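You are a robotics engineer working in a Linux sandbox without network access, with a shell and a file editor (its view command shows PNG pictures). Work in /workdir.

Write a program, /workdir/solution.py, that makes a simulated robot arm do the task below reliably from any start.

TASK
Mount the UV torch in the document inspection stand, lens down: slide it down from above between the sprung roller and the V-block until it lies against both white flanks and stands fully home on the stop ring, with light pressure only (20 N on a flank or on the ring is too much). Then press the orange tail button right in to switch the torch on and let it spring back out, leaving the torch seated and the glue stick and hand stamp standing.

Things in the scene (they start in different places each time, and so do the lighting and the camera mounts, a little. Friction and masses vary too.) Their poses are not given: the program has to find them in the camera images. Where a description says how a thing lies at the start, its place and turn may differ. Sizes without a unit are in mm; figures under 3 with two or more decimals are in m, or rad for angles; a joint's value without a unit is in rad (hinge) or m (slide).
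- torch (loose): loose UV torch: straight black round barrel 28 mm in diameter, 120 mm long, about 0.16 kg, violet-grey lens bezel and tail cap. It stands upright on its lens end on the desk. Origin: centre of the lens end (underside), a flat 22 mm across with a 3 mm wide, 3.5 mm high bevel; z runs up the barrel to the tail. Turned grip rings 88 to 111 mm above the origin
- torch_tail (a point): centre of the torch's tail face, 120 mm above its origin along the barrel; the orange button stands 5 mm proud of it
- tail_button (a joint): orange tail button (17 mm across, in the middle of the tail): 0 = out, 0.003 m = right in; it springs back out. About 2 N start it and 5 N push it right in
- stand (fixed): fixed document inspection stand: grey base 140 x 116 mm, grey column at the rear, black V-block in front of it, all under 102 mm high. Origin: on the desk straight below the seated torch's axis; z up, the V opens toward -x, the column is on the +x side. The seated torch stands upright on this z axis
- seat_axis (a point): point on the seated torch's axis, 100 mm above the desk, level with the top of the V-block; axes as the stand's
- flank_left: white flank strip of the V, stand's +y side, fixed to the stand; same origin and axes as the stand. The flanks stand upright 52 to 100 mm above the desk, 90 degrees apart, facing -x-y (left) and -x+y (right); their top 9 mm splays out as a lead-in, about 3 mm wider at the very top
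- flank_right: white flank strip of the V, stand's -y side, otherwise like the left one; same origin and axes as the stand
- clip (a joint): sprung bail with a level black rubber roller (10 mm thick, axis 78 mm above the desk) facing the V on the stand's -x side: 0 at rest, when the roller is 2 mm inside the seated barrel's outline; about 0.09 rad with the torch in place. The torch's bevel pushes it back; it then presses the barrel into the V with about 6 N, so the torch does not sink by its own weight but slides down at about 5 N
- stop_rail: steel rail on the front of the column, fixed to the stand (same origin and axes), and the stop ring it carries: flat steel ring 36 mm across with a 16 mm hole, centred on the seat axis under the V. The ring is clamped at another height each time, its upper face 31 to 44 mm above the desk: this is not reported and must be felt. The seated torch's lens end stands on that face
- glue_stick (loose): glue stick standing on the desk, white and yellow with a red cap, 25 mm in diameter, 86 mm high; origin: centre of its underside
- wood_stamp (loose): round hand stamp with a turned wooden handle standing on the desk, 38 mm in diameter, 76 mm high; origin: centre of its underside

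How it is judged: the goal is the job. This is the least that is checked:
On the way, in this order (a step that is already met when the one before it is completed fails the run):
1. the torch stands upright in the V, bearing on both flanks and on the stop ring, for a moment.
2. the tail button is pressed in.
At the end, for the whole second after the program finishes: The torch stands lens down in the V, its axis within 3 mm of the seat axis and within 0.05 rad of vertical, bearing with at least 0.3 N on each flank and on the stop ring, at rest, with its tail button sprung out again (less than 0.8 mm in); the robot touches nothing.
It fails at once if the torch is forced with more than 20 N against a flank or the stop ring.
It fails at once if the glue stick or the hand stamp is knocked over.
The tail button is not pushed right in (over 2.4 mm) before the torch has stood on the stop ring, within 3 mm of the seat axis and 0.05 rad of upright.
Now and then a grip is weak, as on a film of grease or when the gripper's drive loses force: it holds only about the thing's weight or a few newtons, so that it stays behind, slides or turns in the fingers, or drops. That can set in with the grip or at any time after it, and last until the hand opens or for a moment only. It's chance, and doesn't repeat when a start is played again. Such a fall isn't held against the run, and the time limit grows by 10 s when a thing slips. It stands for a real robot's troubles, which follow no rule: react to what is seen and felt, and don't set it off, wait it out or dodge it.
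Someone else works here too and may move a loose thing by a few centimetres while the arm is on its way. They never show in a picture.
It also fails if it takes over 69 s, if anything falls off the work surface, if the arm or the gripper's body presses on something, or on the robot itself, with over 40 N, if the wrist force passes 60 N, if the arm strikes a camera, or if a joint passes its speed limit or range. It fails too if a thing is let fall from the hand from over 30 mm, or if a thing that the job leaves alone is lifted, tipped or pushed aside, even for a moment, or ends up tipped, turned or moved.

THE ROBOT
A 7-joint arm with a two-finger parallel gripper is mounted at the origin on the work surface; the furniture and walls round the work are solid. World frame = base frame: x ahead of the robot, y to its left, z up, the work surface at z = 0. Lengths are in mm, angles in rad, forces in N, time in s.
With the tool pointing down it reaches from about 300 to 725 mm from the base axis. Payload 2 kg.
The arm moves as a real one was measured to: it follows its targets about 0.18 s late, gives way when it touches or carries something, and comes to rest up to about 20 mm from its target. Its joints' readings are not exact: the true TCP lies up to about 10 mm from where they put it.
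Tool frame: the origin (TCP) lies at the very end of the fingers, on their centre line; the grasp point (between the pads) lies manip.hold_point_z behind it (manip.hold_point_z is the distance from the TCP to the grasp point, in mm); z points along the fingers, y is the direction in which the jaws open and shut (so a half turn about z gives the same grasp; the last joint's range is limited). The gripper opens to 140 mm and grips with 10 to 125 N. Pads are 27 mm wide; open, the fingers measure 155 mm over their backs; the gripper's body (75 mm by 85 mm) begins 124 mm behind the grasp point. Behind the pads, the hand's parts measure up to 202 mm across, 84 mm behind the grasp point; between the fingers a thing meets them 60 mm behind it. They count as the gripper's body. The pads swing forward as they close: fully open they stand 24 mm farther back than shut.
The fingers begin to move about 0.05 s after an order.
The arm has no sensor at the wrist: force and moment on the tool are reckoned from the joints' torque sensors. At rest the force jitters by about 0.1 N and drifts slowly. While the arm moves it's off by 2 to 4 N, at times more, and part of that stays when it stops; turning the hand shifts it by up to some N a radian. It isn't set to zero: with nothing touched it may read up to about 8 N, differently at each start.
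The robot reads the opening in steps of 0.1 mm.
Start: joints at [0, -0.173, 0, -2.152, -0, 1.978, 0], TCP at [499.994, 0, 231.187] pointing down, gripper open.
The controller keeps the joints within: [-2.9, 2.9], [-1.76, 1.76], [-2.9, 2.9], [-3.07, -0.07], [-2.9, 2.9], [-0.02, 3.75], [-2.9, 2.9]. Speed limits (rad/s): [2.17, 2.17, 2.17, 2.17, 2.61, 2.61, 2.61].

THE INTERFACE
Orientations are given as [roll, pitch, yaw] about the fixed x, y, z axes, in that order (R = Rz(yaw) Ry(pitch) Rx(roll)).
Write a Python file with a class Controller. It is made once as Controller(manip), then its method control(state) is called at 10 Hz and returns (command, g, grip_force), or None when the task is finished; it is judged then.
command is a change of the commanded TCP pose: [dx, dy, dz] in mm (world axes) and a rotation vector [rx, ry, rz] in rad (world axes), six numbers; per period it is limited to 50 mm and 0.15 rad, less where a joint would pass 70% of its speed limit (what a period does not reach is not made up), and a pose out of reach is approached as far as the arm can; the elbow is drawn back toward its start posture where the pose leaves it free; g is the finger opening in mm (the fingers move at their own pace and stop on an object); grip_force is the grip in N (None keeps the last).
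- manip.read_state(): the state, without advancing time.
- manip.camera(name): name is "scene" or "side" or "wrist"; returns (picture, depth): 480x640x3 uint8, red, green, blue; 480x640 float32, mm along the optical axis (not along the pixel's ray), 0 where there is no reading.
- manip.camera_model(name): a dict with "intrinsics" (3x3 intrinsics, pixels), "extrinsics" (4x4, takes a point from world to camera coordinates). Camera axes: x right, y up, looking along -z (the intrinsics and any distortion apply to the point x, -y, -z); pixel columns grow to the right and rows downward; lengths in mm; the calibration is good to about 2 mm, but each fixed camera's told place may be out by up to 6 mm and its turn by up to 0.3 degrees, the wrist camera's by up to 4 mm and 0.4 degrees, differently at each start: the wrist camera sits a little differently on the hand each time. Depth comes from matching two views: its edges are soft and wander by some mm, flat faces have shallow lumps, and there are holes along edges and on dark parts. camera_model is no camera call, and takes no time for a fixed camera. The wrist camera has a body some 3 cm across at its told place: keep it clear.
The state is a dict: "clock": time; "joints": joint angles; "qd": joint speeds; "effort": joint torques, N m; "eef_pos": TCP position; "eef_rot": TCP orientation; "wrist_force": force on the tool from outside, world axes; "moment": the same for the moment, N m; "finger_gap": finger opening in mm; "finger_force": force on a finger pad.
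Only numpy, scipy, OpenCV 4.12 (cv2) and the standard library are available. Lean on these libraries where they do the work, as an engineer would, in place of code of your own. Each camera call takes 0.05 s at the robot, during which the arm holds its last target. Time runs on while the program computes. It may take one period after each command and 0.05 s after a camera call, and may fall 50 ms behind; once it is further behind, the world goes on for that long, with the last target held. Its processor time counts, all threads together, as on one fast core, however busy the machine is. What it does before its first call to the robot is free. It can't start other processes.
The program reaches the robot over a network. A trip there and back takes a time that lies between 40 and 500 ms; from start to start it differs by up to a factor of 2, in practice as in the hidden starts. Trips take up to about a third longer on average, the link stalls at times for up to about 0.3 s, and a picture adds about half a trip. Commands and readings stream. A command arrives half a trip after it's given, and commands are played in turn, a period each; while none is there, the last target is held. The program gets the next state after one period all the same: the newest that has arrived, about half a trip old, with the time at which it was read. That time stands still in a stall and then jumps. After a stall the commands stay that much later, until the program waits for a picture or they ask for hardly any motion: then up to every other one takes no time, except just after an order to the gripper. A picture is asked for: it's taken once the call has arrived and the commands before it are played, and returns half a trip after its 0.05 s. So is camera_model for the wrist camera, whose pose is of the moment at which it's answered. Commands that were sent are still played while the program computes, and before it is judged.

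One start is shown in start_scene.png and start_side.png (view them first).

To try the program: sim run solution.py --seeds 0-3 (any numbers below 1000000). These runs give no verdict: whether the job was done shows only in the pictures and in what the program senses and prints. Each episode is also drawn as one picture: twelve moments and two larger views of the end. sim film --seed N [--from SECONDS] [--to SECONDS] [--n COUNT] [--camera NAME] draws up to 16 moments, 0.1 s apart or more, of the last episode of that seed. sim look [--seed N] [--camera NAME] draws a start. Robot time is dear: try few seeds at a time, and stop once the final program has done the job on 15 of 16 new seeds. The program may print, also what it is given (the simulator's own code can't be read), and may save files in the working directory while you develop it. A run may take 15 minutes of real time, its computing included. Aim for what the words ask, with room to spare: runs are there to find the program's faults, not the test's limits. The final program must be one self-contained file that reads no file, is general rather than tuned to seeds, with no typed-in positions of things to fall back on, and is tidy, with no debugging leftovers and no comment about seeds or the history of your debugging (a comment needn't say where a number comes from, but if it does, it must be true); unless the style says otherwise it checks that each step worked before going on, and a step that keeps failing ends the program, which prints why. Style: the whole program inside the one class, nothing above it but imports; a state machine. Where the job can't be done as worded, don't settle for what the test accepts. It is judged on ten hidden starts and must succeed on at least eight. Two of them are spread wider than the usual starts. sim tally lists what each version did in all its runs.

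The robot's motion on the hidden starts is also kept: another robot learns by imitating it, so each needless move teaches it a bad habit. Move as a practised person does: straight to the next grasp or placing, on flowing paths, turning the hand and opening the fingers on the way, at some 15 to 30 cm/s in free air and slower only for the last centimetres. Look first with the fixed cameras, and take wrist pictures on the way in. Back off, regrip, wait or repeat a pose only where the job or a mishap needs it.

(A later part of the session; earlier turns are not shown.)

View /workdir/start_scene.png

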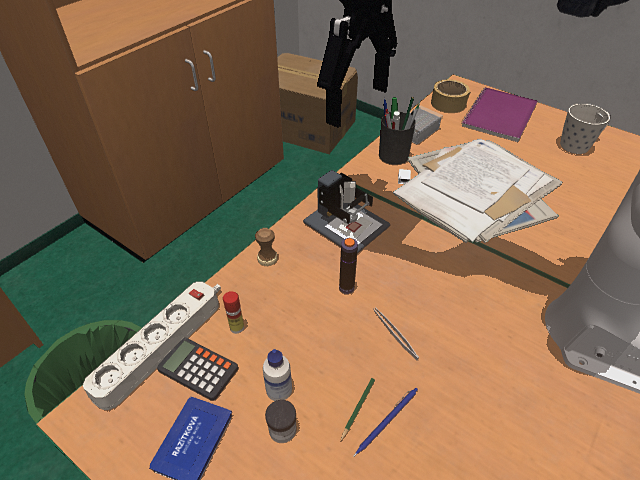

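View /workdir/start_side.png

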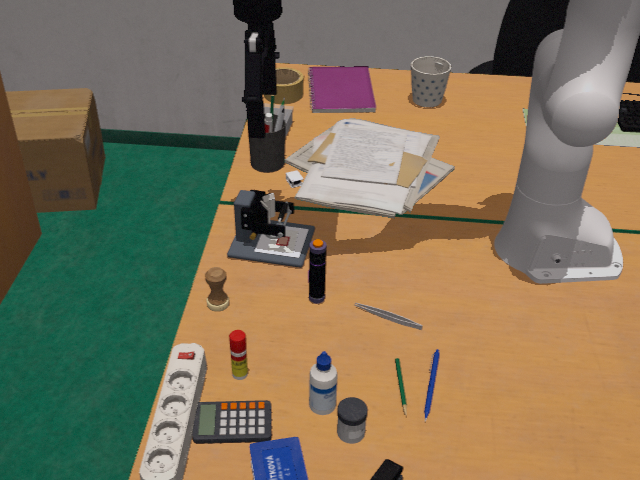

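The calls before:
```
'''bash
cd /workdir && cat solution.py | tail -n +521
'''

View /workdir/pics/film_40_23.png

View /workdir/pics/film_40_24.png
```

```text
            if room > margin or self._in_stand(self.button):
                return rotation
            if room > best_room:
                best_room, best = room, rotation
        return best

    def _joints_after(self, joints, position, rotation):
        """The joint angles after a straight move to the pose, or None if the arm cannot make it."""
        start, matrix, _ = self._kinematics(joints, self.TOOL)
        first = Rotation.from_matrix(matrix)
        stride = self._difference(position, rotation, start, first)
        steps = int(max(np.linalg.norm(stride[:3]) / 50, np.linalg.norm(stride[3:]) / 0.2)) + 1
        for share in np.r_[np.arange(1, steps + 1) / steps, 1, 1]:
            here, matrix, jacobian = self._kinematics(joints, self.TOOL)
            error = self._difference(start + share * stride[:3], Rotation.from_rotvec(share * stride[3:]) * first,
                                     here, Rotation.from_matrix(matrix))
            change = np.linalg.pinv(jacobian) @ error
            joints = joints + change
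            if (np.abs(change).max() > 0.5 or joints[3] > -0.75
                    or np.any(joints < self.JOINT_LOW + 0.2) or np.any(joints > self.JOINT_HIGH - 0.2)):
                return None
        return joints

    def _plan_pick_up(self):
        """A grip on the fallen torch that is free, within reach, and lets it be stood up."""
        lens, axis = self.lying.lens, self.lying.axis
        points = self._obstacles_besides(lens, axis)
        across = np.cross(self.UP, axis) / np.linalg.norm(axis[:2])
        options = []
        for lean, along, side in product((0.75, 0.55, 0.35, 0.95), (80, 65, 98), (1, -1)):
            forward = Rotation.from_rotvec(lean * across).apply(-self.UP)
            rotation = Rotation.from_matrix(np.column_stack([np.cross(side * across, forward), side * across, forward]))
            centre = lens + along * axis
            position = centre + forward * (10.5 - 13.5 * np.sin(lean)) / np.cos(lean)
            room = min(self._clearance(points, position + offset, rotation, self.RELEASE_OPENING + 6)
                       for offset in (0, -50 * forward))
            turn = (rotation * self.goal_rot.inv()).magnitude()
            cost = turn + 3 * abs(lean - 0.75) + abs(along - 80) / 40 + max(0, 12 - room) / 2
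            if room > 2:
                options.append(SimpleNamespace(cost=cost, position=position, rotation=rotation, along=along))
        for option in sorted(options, key=lambda option: option.cost):
            joints = self._joints_after(self.state["joints"], option.position, option.rotation)
            into_hand = option.rotation.inv()
            held = SimpleNamespace(lens=into_hand.apply(lens - option.position), axis=into_hand.apply(axis))
            if joints is not None and self._plan_stand_up(joints, option.position, option.rotation, held) is not None:
                return option
        return None

    def _plan_stand_up(self, joints, position, rotation, held):
        """A free spot near the torch's old place, and a hand pose that stands it there."""
        points = self._obstacles_besides(self.lying.lens, self.lying.axis)
        upright = Rotation.align_vectors(self.UP, rotation.apply(held.axis))[0] * rotation
        joints = self._joints_after(joints, np.r_[position[:2], 170], rotation)
        if joints is None:
            return None
        spots = self.stand[:2] + (self.parking - self.stand[:2]) * 0.9 + np.array(
            list(product((0, -50, 50, -100, -150), (0, -50, 50))), float)
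        spots = [spot for spot in spots if np.sum(np.linalg.norm(points[:, :2] - spot, axis=1) < 45) < 5
                 and 330 < np.hypot(*spot) < max(np.hypot(*self.parking), 450)]
        for turn, spot in product((0, 0.5, -0.5, 1.0, -1.0, 1.5, -1.5, 2.0, -2.0), spots[:4] or [self.parking]):
            turned = Rotation.from_rotvec(turn * self.UP) * upright
            landing = np.r_[spot, 0] - turned.apply(held.lens)
            over = self._joints_after(joints, np.r_[landing[:2], 215], turned)
            if (over is not None and self._clearance(points, landing, turned, self.REACH_OPENING) > 12
                    and self._joints_after(over, landing, turned) is not None):
                return SimpleNamespace(spot=spot, position=landing, rotation=turned)
        return None

    # ------------------------------------------------------------------ motion

    def _sense(self, state):
        self.state = state
        self.pos = state["eef_pos"] - self.desk_height * self.UP
        self.rot = self._tilt_at(self.pos) * Rotation.from_euler("xyz", state["eef_rot"])
        self.force = np.asarray(state["wrist_force"])

    @staticmethod
    def _bearing(position):
        return Rotation.from_euler("z", np.arctan2(position[1], position[0]))

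    def _tilt_at(self, position):
        """The error of the hand's reported orientation, which swings round with the arm."""
        return Rotation.from_rotvec(self._bearing(position).apply(self.tilt))

    def _kinematics(self, joints, length):
        """Position, orientation and Jacobian of the point `length` along the last joint's axis."""
        frame, axes, origins = np.eye(4), [], []
        for (a, d, twist), angle in zip(self.DH, joints):
            flat, c, s = 1 - abs(twist), np.cos(angle), np.sin(angle)
            frame = frame @ np.array([[c, -s, 0, a], [s * flat, c * flat, -twist, -twist * d],
                                      [s * twist, c * twist, flat, flat * d], [0, 0, 0, 1]])
            axes.append(frame[:3, 2])
            origins.append(frame[:3, 3])
        point = origins[-1] + length * axes[-1]
        return point, frame[:3, :3], np.vstack([np.cross(axes, point - origins).T, np.transpose(axes)])

    def _servo(self):
        """The command that brings the soft, sticky arm to the goal pose.

        The target is set ahead of the goal by what the arm's springs need to carry its sag and
        its load, to overcome each joint's friction on the side to which that joint must turn,
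        and to keep a downward push from going sideways.
        """
        joints, clock = self.state["joints"], self.state["clock"]
        jacobian = self._kinematics(joints, self.TOOL)[2]
        inverse = np.linalg.pinv(jacobian)
        flange = self._kinematics(joints, self.FLANGE)[2]
        flange[:3] /= 1000
        stiffness = self.JOINT_STIFFNESS + flange.T @ self.FLANGE_STIFFNESS @ flange

        stride = self._difference(self.goal_pos, self.goal_rot, *self.history[-1][1:])
        self.history.append((clock, self.goal_pos, self.goal_rot))
        joint_stride = inverse @ stride
        self.friction_side += joint_stride / 0.002
        if not self.touching:
            due = min(self.history, key=lambda entry: abs(entry[0] - (clock - self.LAG)))
            error = self._difference(*due[1:], self.pos, self.rot)
            travel = self._difference(self.goal_pos, self.goal_rot, *self.history[0][1:])
            for part, slack in ((slice(0, 3), 2.0), (slice(3, 6), 0.03)):
                error[part] -= travel[part] * (travel[part] @ error[part]) / (travel[part] @ travel[part] + slack ** 2)
            joint_error = inverse @ error
            self.friction_side += 0.7 * np.tanh(joint_error / 0.004)
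            self.trim = np.clip((self.trim + 0.035 * stiffness @ joint_error) * np.exp(-np.abs(joint_stride) / 0.15),
                                -2 * self.FRICTION_TORQUE, 2 * self.FRICTION_TORQUE)
        self.friction_side = np.clip(self.friction_side, -1, 1)

        self.pressing += 0.5 * ((max(self._push(), 0) if self.touching else 0) - self.pressing)
        lean = (self.LEAN_FORCE + 0.15 * self.pressing) * self._into_v() if self.leaning else np.zeros(3)
        wrench = np.r_[lean + self.payload * self.UP, np.cross((self.ROLLER_AXIS - self.pos[2]) * self.UP, lean)]
        torque = self.SAG_TORQUE + self.FRICTION_TORQUE * self.friction_side + self.trim + jacobian.T @ wrench / 1000
        give = jacobian @ np.linalg.inv(stiffness)
        spurt = np.clip(stride - self.stride, -6, 6) * [1, 1, 1, 0, 0, 0]
        lead = give @ torque + 0.3 * stride + spurt
        lead -= self.pressing * give @ jacobian[2] / 1000 * [1, 1, 0, 1, 1, 1]
        self.stride = stride
        position = self.goal_pos + self.desk_height * self.UP + lead[:3]
        rotation = Rotation.from_rotvec(lead[3:]) * self._tilt_at(self.goal_pos).inv() * self.goal_rot
        command = self._difference(position, rotation, self.sent_pos, self.sent_rot)
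        command /= max(1.0, np.linalg.norm(command[:3]) / 40, np.linalg.norm(command[3:]) / 0.14,
                       np.abs(inverse @ command).max() / 0.125)
        self.sent_pos, self.sent_rot = self.sent_pos + command[:3], Rotation.from_rotvec(command[3:]) * self.sent_rot
        return command

    @staticmethod
    def _difference(position, rotation, from_position, from_rotation):
        return np.r_[position - from_position, (rotation * from_rotation.inv()).as_rotvec()]

    @staticmethod
    def _rounded_path(points, radius):
        """A polyline with its corners rounded, sampled about every millimetre, and its arc length."""
        points = np.array(points, float)
        points = points[np.r_[True, np.linalg.norm(np.diff(points, axis=0), axis=1) > 1e-3]]
        path = [points[:1]]
        t = np.linspace(0, 1, 25)[:, None]
        for i in range(1, len(points) - 1):
            ends = []
            for j in (i - 1, i + 1):
                leg = points[j] - points[i]
                share = 1.0 if j in (0, len(points) - 1) else 0.5
                ends.append(points[i] + leg * min(share, radius / np.linalg.norm(leg)))
            path.append((1 - t) ** 2 * ends[0] + 2 * t * (1 - t) * points[i] + t ** 2 * ends[1])
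        path = np.vstack(path + [points[-1:]])
        along = np.r_[0, np.cumsum(np.linalg.norm(np.diff(path, axis=0), axis=1))]
        even = np.linspace(0, along[-1], max(int(along[-1]), 8))
        return np.column_stack([np.interp(even, along, axis) for axis in path.T]), even

    def _move(self, points, rotation=None, speed=250.0, initial=0.0, final=0.0, radius=60.0, until=None):
        """Lead the goal through `points`, turning on the way. True if `until` cut it short."""
        path, along = self._rounded_path([self.goal_pos] + list(points), radius)
        step, acceleration = max(along[1], 1e-3), 600.0
        bend = np.linalg.norm(np.gradient(np.gradient(path, axis=0), axis=0), axis=1) / step ** 2
        limit = np.minimum(speed, np.sqrt(acceleration / np.maximum(bend, 1e-6)))
        limit[0], limit[-1] = initial, final
        limit = np.sqrt(np.min(limit ** 2 + 2 * acceleration * np.abs(along[:, None] - along), axis=1))
        times = np.r_[0, np.cumsum(2 * step / np.maximum(limit[1:] + limit[:-1], 1.0))]
        start = self.goal_rot
        turn = np.zeros(3) if rotation is None else (rotation * start.inv()).as_rotvec()
        ticks = max(1, round(max(times[-1], np.linalg.norm(turn) / 0.7) / self.PERIOD))
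        for share in np.arange(1, ticks + 1) / ticks:
            self.goal_pos = np.array([np.interp(share * times[-1], times, axis) for axis in path.T])
            self.goal_rot = Rotation.from_rotvec(turn * share ** 2 * (3 - 2 * share)) * start
            yield True
            if until is not None and until():
                return True
        return False

    def _feel_down(self, force, floor, top_speed, until=None):
        """Lower the hand until it stands still against `force()`. False if it reaches `floor` instead."""
        self.touching = True
        heights = deque(maxlen=3)
        for _ in range(100):
            if not heights or self.state["clock"] > heights[-1][0]:
                heights.append((self.state["clock"], self.pos[2], self._push() >= force()))
            if len(heights) == 3 and all(entry[2] for entry in heights) and heights[0][1] - heights[2][1] < 0.4:
                return True
            if self.pos[2] < floor or (until is not None and until()):
                break
            speed = np.clip(5.0 * (force() + 1.8 - self._push()), -10, top_speed)
            wound_up = self.pos[2] - self.goal_pos[2] > 2 * max(self._push(), 0) + 15
            self.goal_pos = self.goal_pos - (0 if wound_up else speed) * self.PERIOD * self.UP
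            yield True
        return False

    def _relax(self):
        """Make the hand's present place the goal, which takes the push off whatever it touches."""
        self.goal_pos = self.pos
        self.history = deque([(self.state["clock"], self.goal_pos, self.goal_rot)], maxlen=8)
        self.stride, self.friction_side = np.zeros(6), np.zeros(7)
        self.touching = self.leaning = False

    def _settle(self, tolerance):
        for _ in range(10):
            if np.linalg.norm(self.goal_pos - self.pos) < tolerance:
                return
            yield True

    @staticmethod
    def _wait(ticks):
        for _ in range(ticks):
            yield True

    # ------------------------------------------------------------------ pictures

    @staticmethod
    def _make_view(image, depth, intrinsics, axes, origin):
        """A picture with its camera's pose; `points` holds every second pixel's place."""
        view = SimpleNamespace(image=image, depth=depth, axes=axes, origin=origin,
                               focal=intrinsics[0][0], centre=np.array(intrinsics)[:2, 2])
        rows, columns = np.nonzero(depth[::2, ::2])
        pixels = view.pixels = 2 * np.column_stack([columns, rows])
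        view.colours = image[pixels[:, 1], pixels[:, 0]].astype(int)
        view.points = origin + Controller._rays(view, pixels) * depth[pixels[:, 1], pixels[:, 0], None]
        return view

    @staticmethod
    def _rays(view, pixels):
        flat = (np.asarray(pixels) - view.centre) / view.focal
        return flat[..., :1] * view.axes[:, 0] - flat[..., 1:] * view.axes[:, 1] - view.axes[:, 2]

    @staticmethod
    def _project(view, points):
        """Pixels and depths of world points."""
        local = (points - view.origin) @ view.axes
        return view.centre + view.focal * local[..., :2] * [-1, 1] / local[..., 2:], -local[..., 2]

    @staticmethod
    def _sample(channel, pixels):
        return cv2.remap(channel, pixels.astype(np.float32), None, cv2.INTER_LINEAR)

    @staticmethod
    def _level(view, pivot):
        """Turn and lift the view so that the desk is z = 0. Returns the turn and the desk's old height."""
        desk = view.points[(np.abs(view.points[:, 2]) < 20) & (view.colours[:, 0] > 1.4 * view.colours[:, 2])][::3]
        if len(desk) < 800:
            return Rotation.identity(), 0.0
        terms = np.c_[desk[:, :2] - pivot[:2], np.ones(len(desk))]
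        keep = np.ones(len(desk), bool)
        for _ in range(4):
            plane = np.linalg.lstsq(terms[keep], desk[keep, 2], rcond=None)[0]
            off = np.abs(desk[:, 2] - terms @ plane)
            keep = off < 3.5 * np.median(off)
        turn = Rotation.from_rotvec([-plane[1], plane[0], 0])
< truncated lines 263-317 >
...1)
        joints = CubicHermiteSpline([0, span], [state["joints"] for state in states], [state["qd"] for state in states])
        position, matrix, jacobian = self._kinematics(joints(0.58 * span), self.TOOL)
        velocity = jacobian[:3] @ joints(0.58 * span, 1)
        view, height = self._hand_view(image, depth, position - self.desk_height * self.UP,
                                       self._tilt_at(position) * Rotation.from_matrix(matrix))
        delay = -height * velocity[2] / (velocity[2] ** 2 + 30 ** 2)
        self.desk_height += height + velocity[2] * delay
        shift = velocity * delay * [1, 1, 0]
        view.origin, view.points, view.hand_pos = view.origin + shift, view.points + shift, view.hand_pos + shift
        self._sense(states[1])
        return view

    @staticmethod
    def _channels(image):
        red, green, blue = cv2.split(image.astype(np.float32))
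        return {"grey": (red + green + blue) / 3, "warmth": 255 * red / (red + blue + 10) - 100}

    def _edge_shifts(self, view, channel, spots, normals, reach):
        """How far along each normal the channel rises most steeply, and its contrast there."""
        steps = np.arange(-reach - 1, reach + 1.01, 0.25)
        pixels, _ = self._project(view, spots[:, None] + steps[:, None] * normals[:, None])
        profile = cv2.GaussianBlur(self._sample(channel, pixels), (9, 1), 1.5)
        rise = profile[:, 8:] - profile[:, :-8]
        best, rows = np.argmax(rise, axis=1), np.arange(len(spots))
        contrast = rise[rows, best] / (np.abs(profile[rows, best + 8]) + 20)
        usable = np.all((pixels > 1) & (pixels < [638, 478]), axis=(1, 2)) & (best > 0) & (best < rise.shape[1] - 1)
        return steps[best + 4], np.where(usable, contrast, 0)

    @staticmethod
    def _robust_solution(terms, values, valid, damping):
        def residuals(x):
            return np.r_[terms[valid] @ x - values[valid], damping * x]
        return least_squares(residuals, np.zeros(terms.shape[1]), loss="cauchy", f_scale=0.6).x

    # ------------------------------------------------------------------ the stand

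    def _stand_distance_grid(self):
        """Distance to the surface of the stand and the desk round it, capped at 6 mm."""
        cells = self.GRID_CORNER + self.GRID_STEP * np.moveaxis(np.indices(self.GRID_SHAPE), 0, -1)
        distance = cells[..., 2]
        for box in np.array(self.STAND_BOXES, float):
            out = np.abs(cells - box.mean(axis=1)) - np.ptp(box, axis=1) / 2
            distance = np.minimum(distance, np.linalg.norm(np.maximum(out, 0), axis=-1) + np.minimum(out.max(axis=-1), 0))
        return np.minimum(np.abs(distance), 6).astype(np.float32)

    def _best_stand_pose(self, points, poses):
        """Of the poses (x, y, yaw), the one that explains the points best, and its mean misfit."""
        c, s = np.cos(poses[:, 2:]), np.sin(poses[:, 2:])
        dx, dy = points[:, 0] - poses[:, :1], points[:, 1] - poses[:, 1:2]
        cells = tuple(np.clip(np.rint((value - corner) / self.GRID_STEP).astype(int), 0, size - 1)
                      for value, corner, size in zip((c * dx + s * dy, c * dy - s * dx, points[:, 2]),
                                                     self.GRID_CORNER, self.GRID_SHAPE))
        misfit = self.stand_distance[cells].mean(axis=1)
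        return poses[np.argmin(misfit)], misfit.min()

    @staticmethod
    def _points_near(view, centre, radius, count):
        points = view.points[(np.linalg.norm(view.points[:, :2] - centre, axis=1) < radius)
                             & (view.points[:, 2] > -10) & (view.points[:, 2] < 108)]
        return points[np.random.default_rng(0).permutation(len(points))[:count]]

    def _fit_stand_shape(self, view, pose, reach, turn):
        points = self._points_near(view, pose[:2], 95, 600)
        if np.sum(points[:, 2] > 60) < 15:
            return pose, np.inf
        steps = (np.indices((7, 7, 5)).reshape(3, -1).T - [3, 3, 2]) / [3, 3, 2] * [reach, reach, turn]
        for scale in (1, 0.4, 0.15):
            pose, misfit = self._best_stand_pose(points, pose + scale * steps)
        return pose, misfit

    def _find_stand(self, view):
        """Try the stand's shape on every broad patch at the height of its top."""
        top = view.points[(np.abs(view.points[:, 2] - 97) < 11) & (np.abs(np.hypot(*view.points[:, :2].T) - 520) < 260)]
        cells = ((top[:, :2] + 800) // 8).astype(int)
        grid = np.zeros((200, 200), np.uint8)
        grid[cells[:, 1], cells[:, 0]] = 1
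        _, _, stats, centres = cv2.connectedComponentsWithStats(grid)
        yaws = np.arange(-np.pi, np.pi, 0.13)
        fits = []
        for centre in 8 * centres[1:][stats[1:, cv2.CC_STAT_AREA] > 20] - 796:
            poses = np.vstack([np.c_[centre[0] - back * np.cos(yaws), centre[1] - back * np.sin(yaws), yaws]
                               for back in (26, 34, 42)])
            pose, _ = self._best_stand_pose(self._points_near(view, centre, 110, 600), poses)
            fits.append(self._fit_stand_shape(view, pose, 12, 0.2))
        pose, misfit = min(fits, key=lambda fit: fit[1], default=(None, np.inf))
        return pose if misfit < 3.4 else None

    def _locate_stand(self, view):
        """Improve a rough place of the stand with a wrist picture. True if its edges then fit."""
        pose, misfit = self._fit_stand_shape(view, self.stand, 22, 0.12)
        if misfit > 2.8:
            return False
        self.stand = pose
        return self._refine_stand(view)

    def _refine_stand(self, view):
        """Fit the stand's edges in a wrist picture. False if too few of them show."""
        channels = self._channels(view.image)
        hand = (view.depth > 0) & (view.depth < view.origin[2] - self.STAND_TOP - 12)
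        hidden = cv2.dilate(hand.astype(np.uint8), np.ones((15, 15), np.uint8))
        pose = self.stand.copy()
        for reach in (5.0, 2.0):
            axes = Rotation.from_euler("z", pose[2]).as_matrix()
            origin = np.r_[pose[:2], 0]
            terms, shifts, valid = [], [], []
            for first, last, height, normal, channel in self.STAND_EDGES:
                normal = axes[:, :2] @ normal / np.linalg.norm(normal)
                arms = np.linspace(first, last, 14) @ axes[:, :2].T
                if height is None:
                    height = 1.0 if normal @ (view.origin - origin - arms[0]) > 0 else 9.0
                spots, normals = origin + arms + height * self.UP, np.tile(normal, (len(arms), 1))
                shift, contrast = self._edge_shifts(view, channels[channel], spots, normals, reach)
                clear = self._sample(hidden, self._project(view, spots[None])[0])[0] == 0
                terms.append(np.c_[normals[:, :2], np.cross(arms, normal)[:, 2] / 50])
                shifts.append(shift)
                valid.append(clear & (contrast > 0.15))
            terms, shifts, valid = np.vstack(terms), np.concatenate(shifts), np.concatenate(valid)
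            change = self._robust_solution(terms, shifts, valid, 0.1)
            pose += change / [1, 1, 50]
        agreeing = terms[valid & (np.abs(terms @ change - shifts) < 1.0)]
        if np.linalg.eigvalsh(agreeing.T @ agreeing)[0] < 4:
            return False
        self.stand = pose
        return True

    # ------------------------------------------------------------------ the torch

    @staticmethod
    def _orange_patches(view):
        """Pixel centres, diameters and pixel indices of compact orange patches."""
        hsv = cv2.cvtColor(view.image, cv2.COLOR_RGB2HSV)
        for saturation in (105, 140, 170, 200):
            mask = cv2.inRange(hsv, (7, saturation, 80), (30, 255, 255))
            count, labels, stats, centres = cv2.connectedComponentsWithStats(mask, connectivity=4)
            for label in np.flatnonzero(stats[:, cv2.CC_STAT_AREA] >= 12):
                x, y, width, height, area = stats[label]
                if label and area > 0.4 * width * height and max(width, height) < 90:
                    rows, columns = np.nonzero(labels[y:y + height, x:x + width] == label)
                    yield centres[label], max(width, height), (rows + y, columns + x)

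    def _find_upright_torch(self, view):
        """The top of the button in a fixed camera's picture: an orange patch on a dark, tall barrel."""
        brightness = view.image.max(axis=2)
        best_darkness, best = 0.5, None
        for pixel, size, _ in self._orange_patches(view):
            ray = self._rays(view, pixel)
            depth = (self.BUTTON_TOP - 2 - view.origin[2]) / ray[2]
            top = view.origin + depth * ray + 2 * self.UP
            if not (9 < size * depth / view.focal < 25 and 250 < np.hypot(*top[:2]) < 780):
                continue
            barrel = top - np.outer(np.linspace(22, 75, 12), self.UP)
            darkness = np.mean(self._sample(brightness, self._project(view, barrel[None])[0]) < 105)
            near = view.points[np.linalg.norm(view.points[:, :2] - top[:2], axis=1) < 28]
            if darkness > best_darkness and np.sum(np.abs(near[:, 2] - 85) < 45) > 8:
                best_darkness, best = darkness, top
        return best

    def _find_torch_from_afar(self):
        """Roughly where the lost torch is: upright, or a dark shape low down that was not there at first."""
        for name in ("scene", "side"):
            view, first = self._fixed_view(name), self.first_views.get(name)
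            button = self._find_upright_torch(view)
            if button is not None:
                return button[:2]
            if first is None:
                continue
            away = np.zeros(view.depth.shape, np.uint8)
            away[tuple(view.pixels[(view.points[:, 2] > 110) | (view.points[:, 2] < -60)].T[::-1])] = 1
            new = ((view.image.max(axis=2) < 60) & (first.image.max(axis=2) > 100)
                   & (cv2.dilate(away, np.ones((15, 15), np.uint8)) == 0))
            count, _, stats, centres = cv2.connectedComponentsWithStats(
                cv2.morphologyEx(new.astype(np.uint8), cv2.MORPH_OPEN, np.ones((4, 4), np.uint8)))
            if count > 1 and stats[1:, cv2.CC_STAT_AREA].max() > 120:
                ray = self._rays(view, centres[1 + np.argmax(stats[1:, cv2.CC_STAT_AREA])])
                return (view.origin + ray * (self.RADIUS - view.origin[2]) / ray[2])[:2]
        return None

    def _find_button(self, view, near, reach):
        """The top of the button in a wrist picture, if it lies high up and within `reach` of `near`."""
        for pixel, size, indices in self._orange_patches(view):
            depths = view.depth[indices]
            if np.count_nonzero(depths) < 20:
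                continue
            depth = np.median(depths[depths > 0])
            top = view.origin + (depth + 2.0) * self._rays(view, pixel) + 2.0 * self.UP
            if 14 < size * depth / view.focal < 22 and top[2] > 100 and np.linalg.norm(top - near) < reach:
                return top
        return None

    def _see_held(self, view):
        """Measure the torch in the hand from its button and the side of its barrel. False if it does not show."""
        expected = self.held.lens + self.BUTTON_TOP * self.held.axis
        button = self._find_button(view, view.hand_pos + view.hand_rot.apply(expected), 60)
        if button is None:
            return False
        into_hand = view.hand_rot.inv()
        top = into_hand.apply(button - view.hand_pos)
        x, y, z = (into_hand.apply(view.points[np.abs(view.points - button).max(axis=1) < 125] - button)).T
        x, y, z = (value[np.abs(y) < 9] for value in (x, y, z))
        angles = np.arctan2(self.held.axis[0], self.held.axis[2]) + np.arange(-0.8, 0.8, 0.004)[:, None]
        along = -(x * np.sin(angles) + z * np.cos(angles))
        radius = np.hypot(x * np.cos(angles) - z * np.sin(angles), y)
        support = np.sum(np.exp(-(radius - self.RADIUS) ** 2 / 2) * (along > 45) * (along < 118), axis=1)
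        angle = angles[np.argmax(support), 0]
        axis = np.array([np.sin(angle), 0, np.cos(angle)]) if support.max() > 30 else self.held.axis
        self.held = SimpleNamespace(lens=top - self.BUTTON_TOP * axis, axis=axis)
        return True

    def _find_lying_torch(self, view):
        """Lens end and axis of the fallen torch in a wrist picture, or None."""
        colours = view.colours
        torch_coloured = (colours.max(axis=1) < 100) | (colours[:, ::2].min(axis=1) > colours[:, 1] + 4)
        points = view.points[torch_coloured & (view.points[:, 2] > 17) & (view.points[:, 2] < 50)]
        points = points[np.linalg.norm(points - view.hand_pos, axis=1) < 500]
        best_support, best = 60, None
        for pixel, size, indices in self._orange_patches(view):
            depths = view.depth[indices]
            if np.count_nonzero(depths) < 5:
                continue
            depth = np.median(depths[depths > 0])
            button = view.origin + depth * self._rays(view, pixel)
            near = points[np.linalg.norm(points - button, axis=1) < 135]
            if not (9 < size * depth / view.focal < 23 and 4 < button[2] < 55) or len(near) < best_support:
                continue
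            support, lying = self._fit_barrel(near, button)
            if support > best_support:
                best_support, best = support, lying
        return best

    def _fit_barrel(self, points, button):
        """Fit a lying barrel that ends at `button`. Returns the number of points on it and its pose."""
        headings = np.arange(-np.pi, np.pi, 0.05)[:, None]
        dx, dy = (points[:, :2] - button[:2]).T
        ahead, aside = dx * np.cos(headings) + dy * np.sin(headings), dy * np.cos(headings) - dx * np.sin(headings)
        strips = (np.abs(aside) < 12) & (ahead > 8)
        best = np.argmax(strips.sum(axis=1))
        strip = points[strips[best]]
        if len(strip) < 30:
            return 0, None
        heading = headings[best, 0]
        toward_lens = np.array([np.cos(heading), np.sin(heading), 0])
        sideways = np.cross(self.UP, toward_lens)

        def line(x):
            tail = np.r_[button[:2], x[0]] + x[1] * sideways
            lens = np.r_[button[:2], x[2]] + x[3] * sideways + (self.BUTTON_TOP - 3) * toward_lens
            return lens, (tail - lens) / np.linalg.norm(tail - lens)

        def residuals(x):
            lens, axis = line(x)
            return np.linalg.norm(np.cross(strip - lens, axis), axis=1) - self.RADIUS

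        height = np.median(strip[:, 2]) - self.RADIUS + 2
        fit = least_squares(residuals, [height, 0, height, 0], loss="soft_l1", max_nfev=15)
        lens, axis = line(fit.x)
        along = (strip[np.abs(fit.fun) < 2.0] - lens) @ axis
        covered = np.count_nonzero(np.histogram(along, 12, (0, 120))[0] >= 3)
        if covered < 8 or len(along) < 0.6 * len(strip):
            return 0, None
        return len(along), SimpleNamespace(lens=lens, axis=axis)
```

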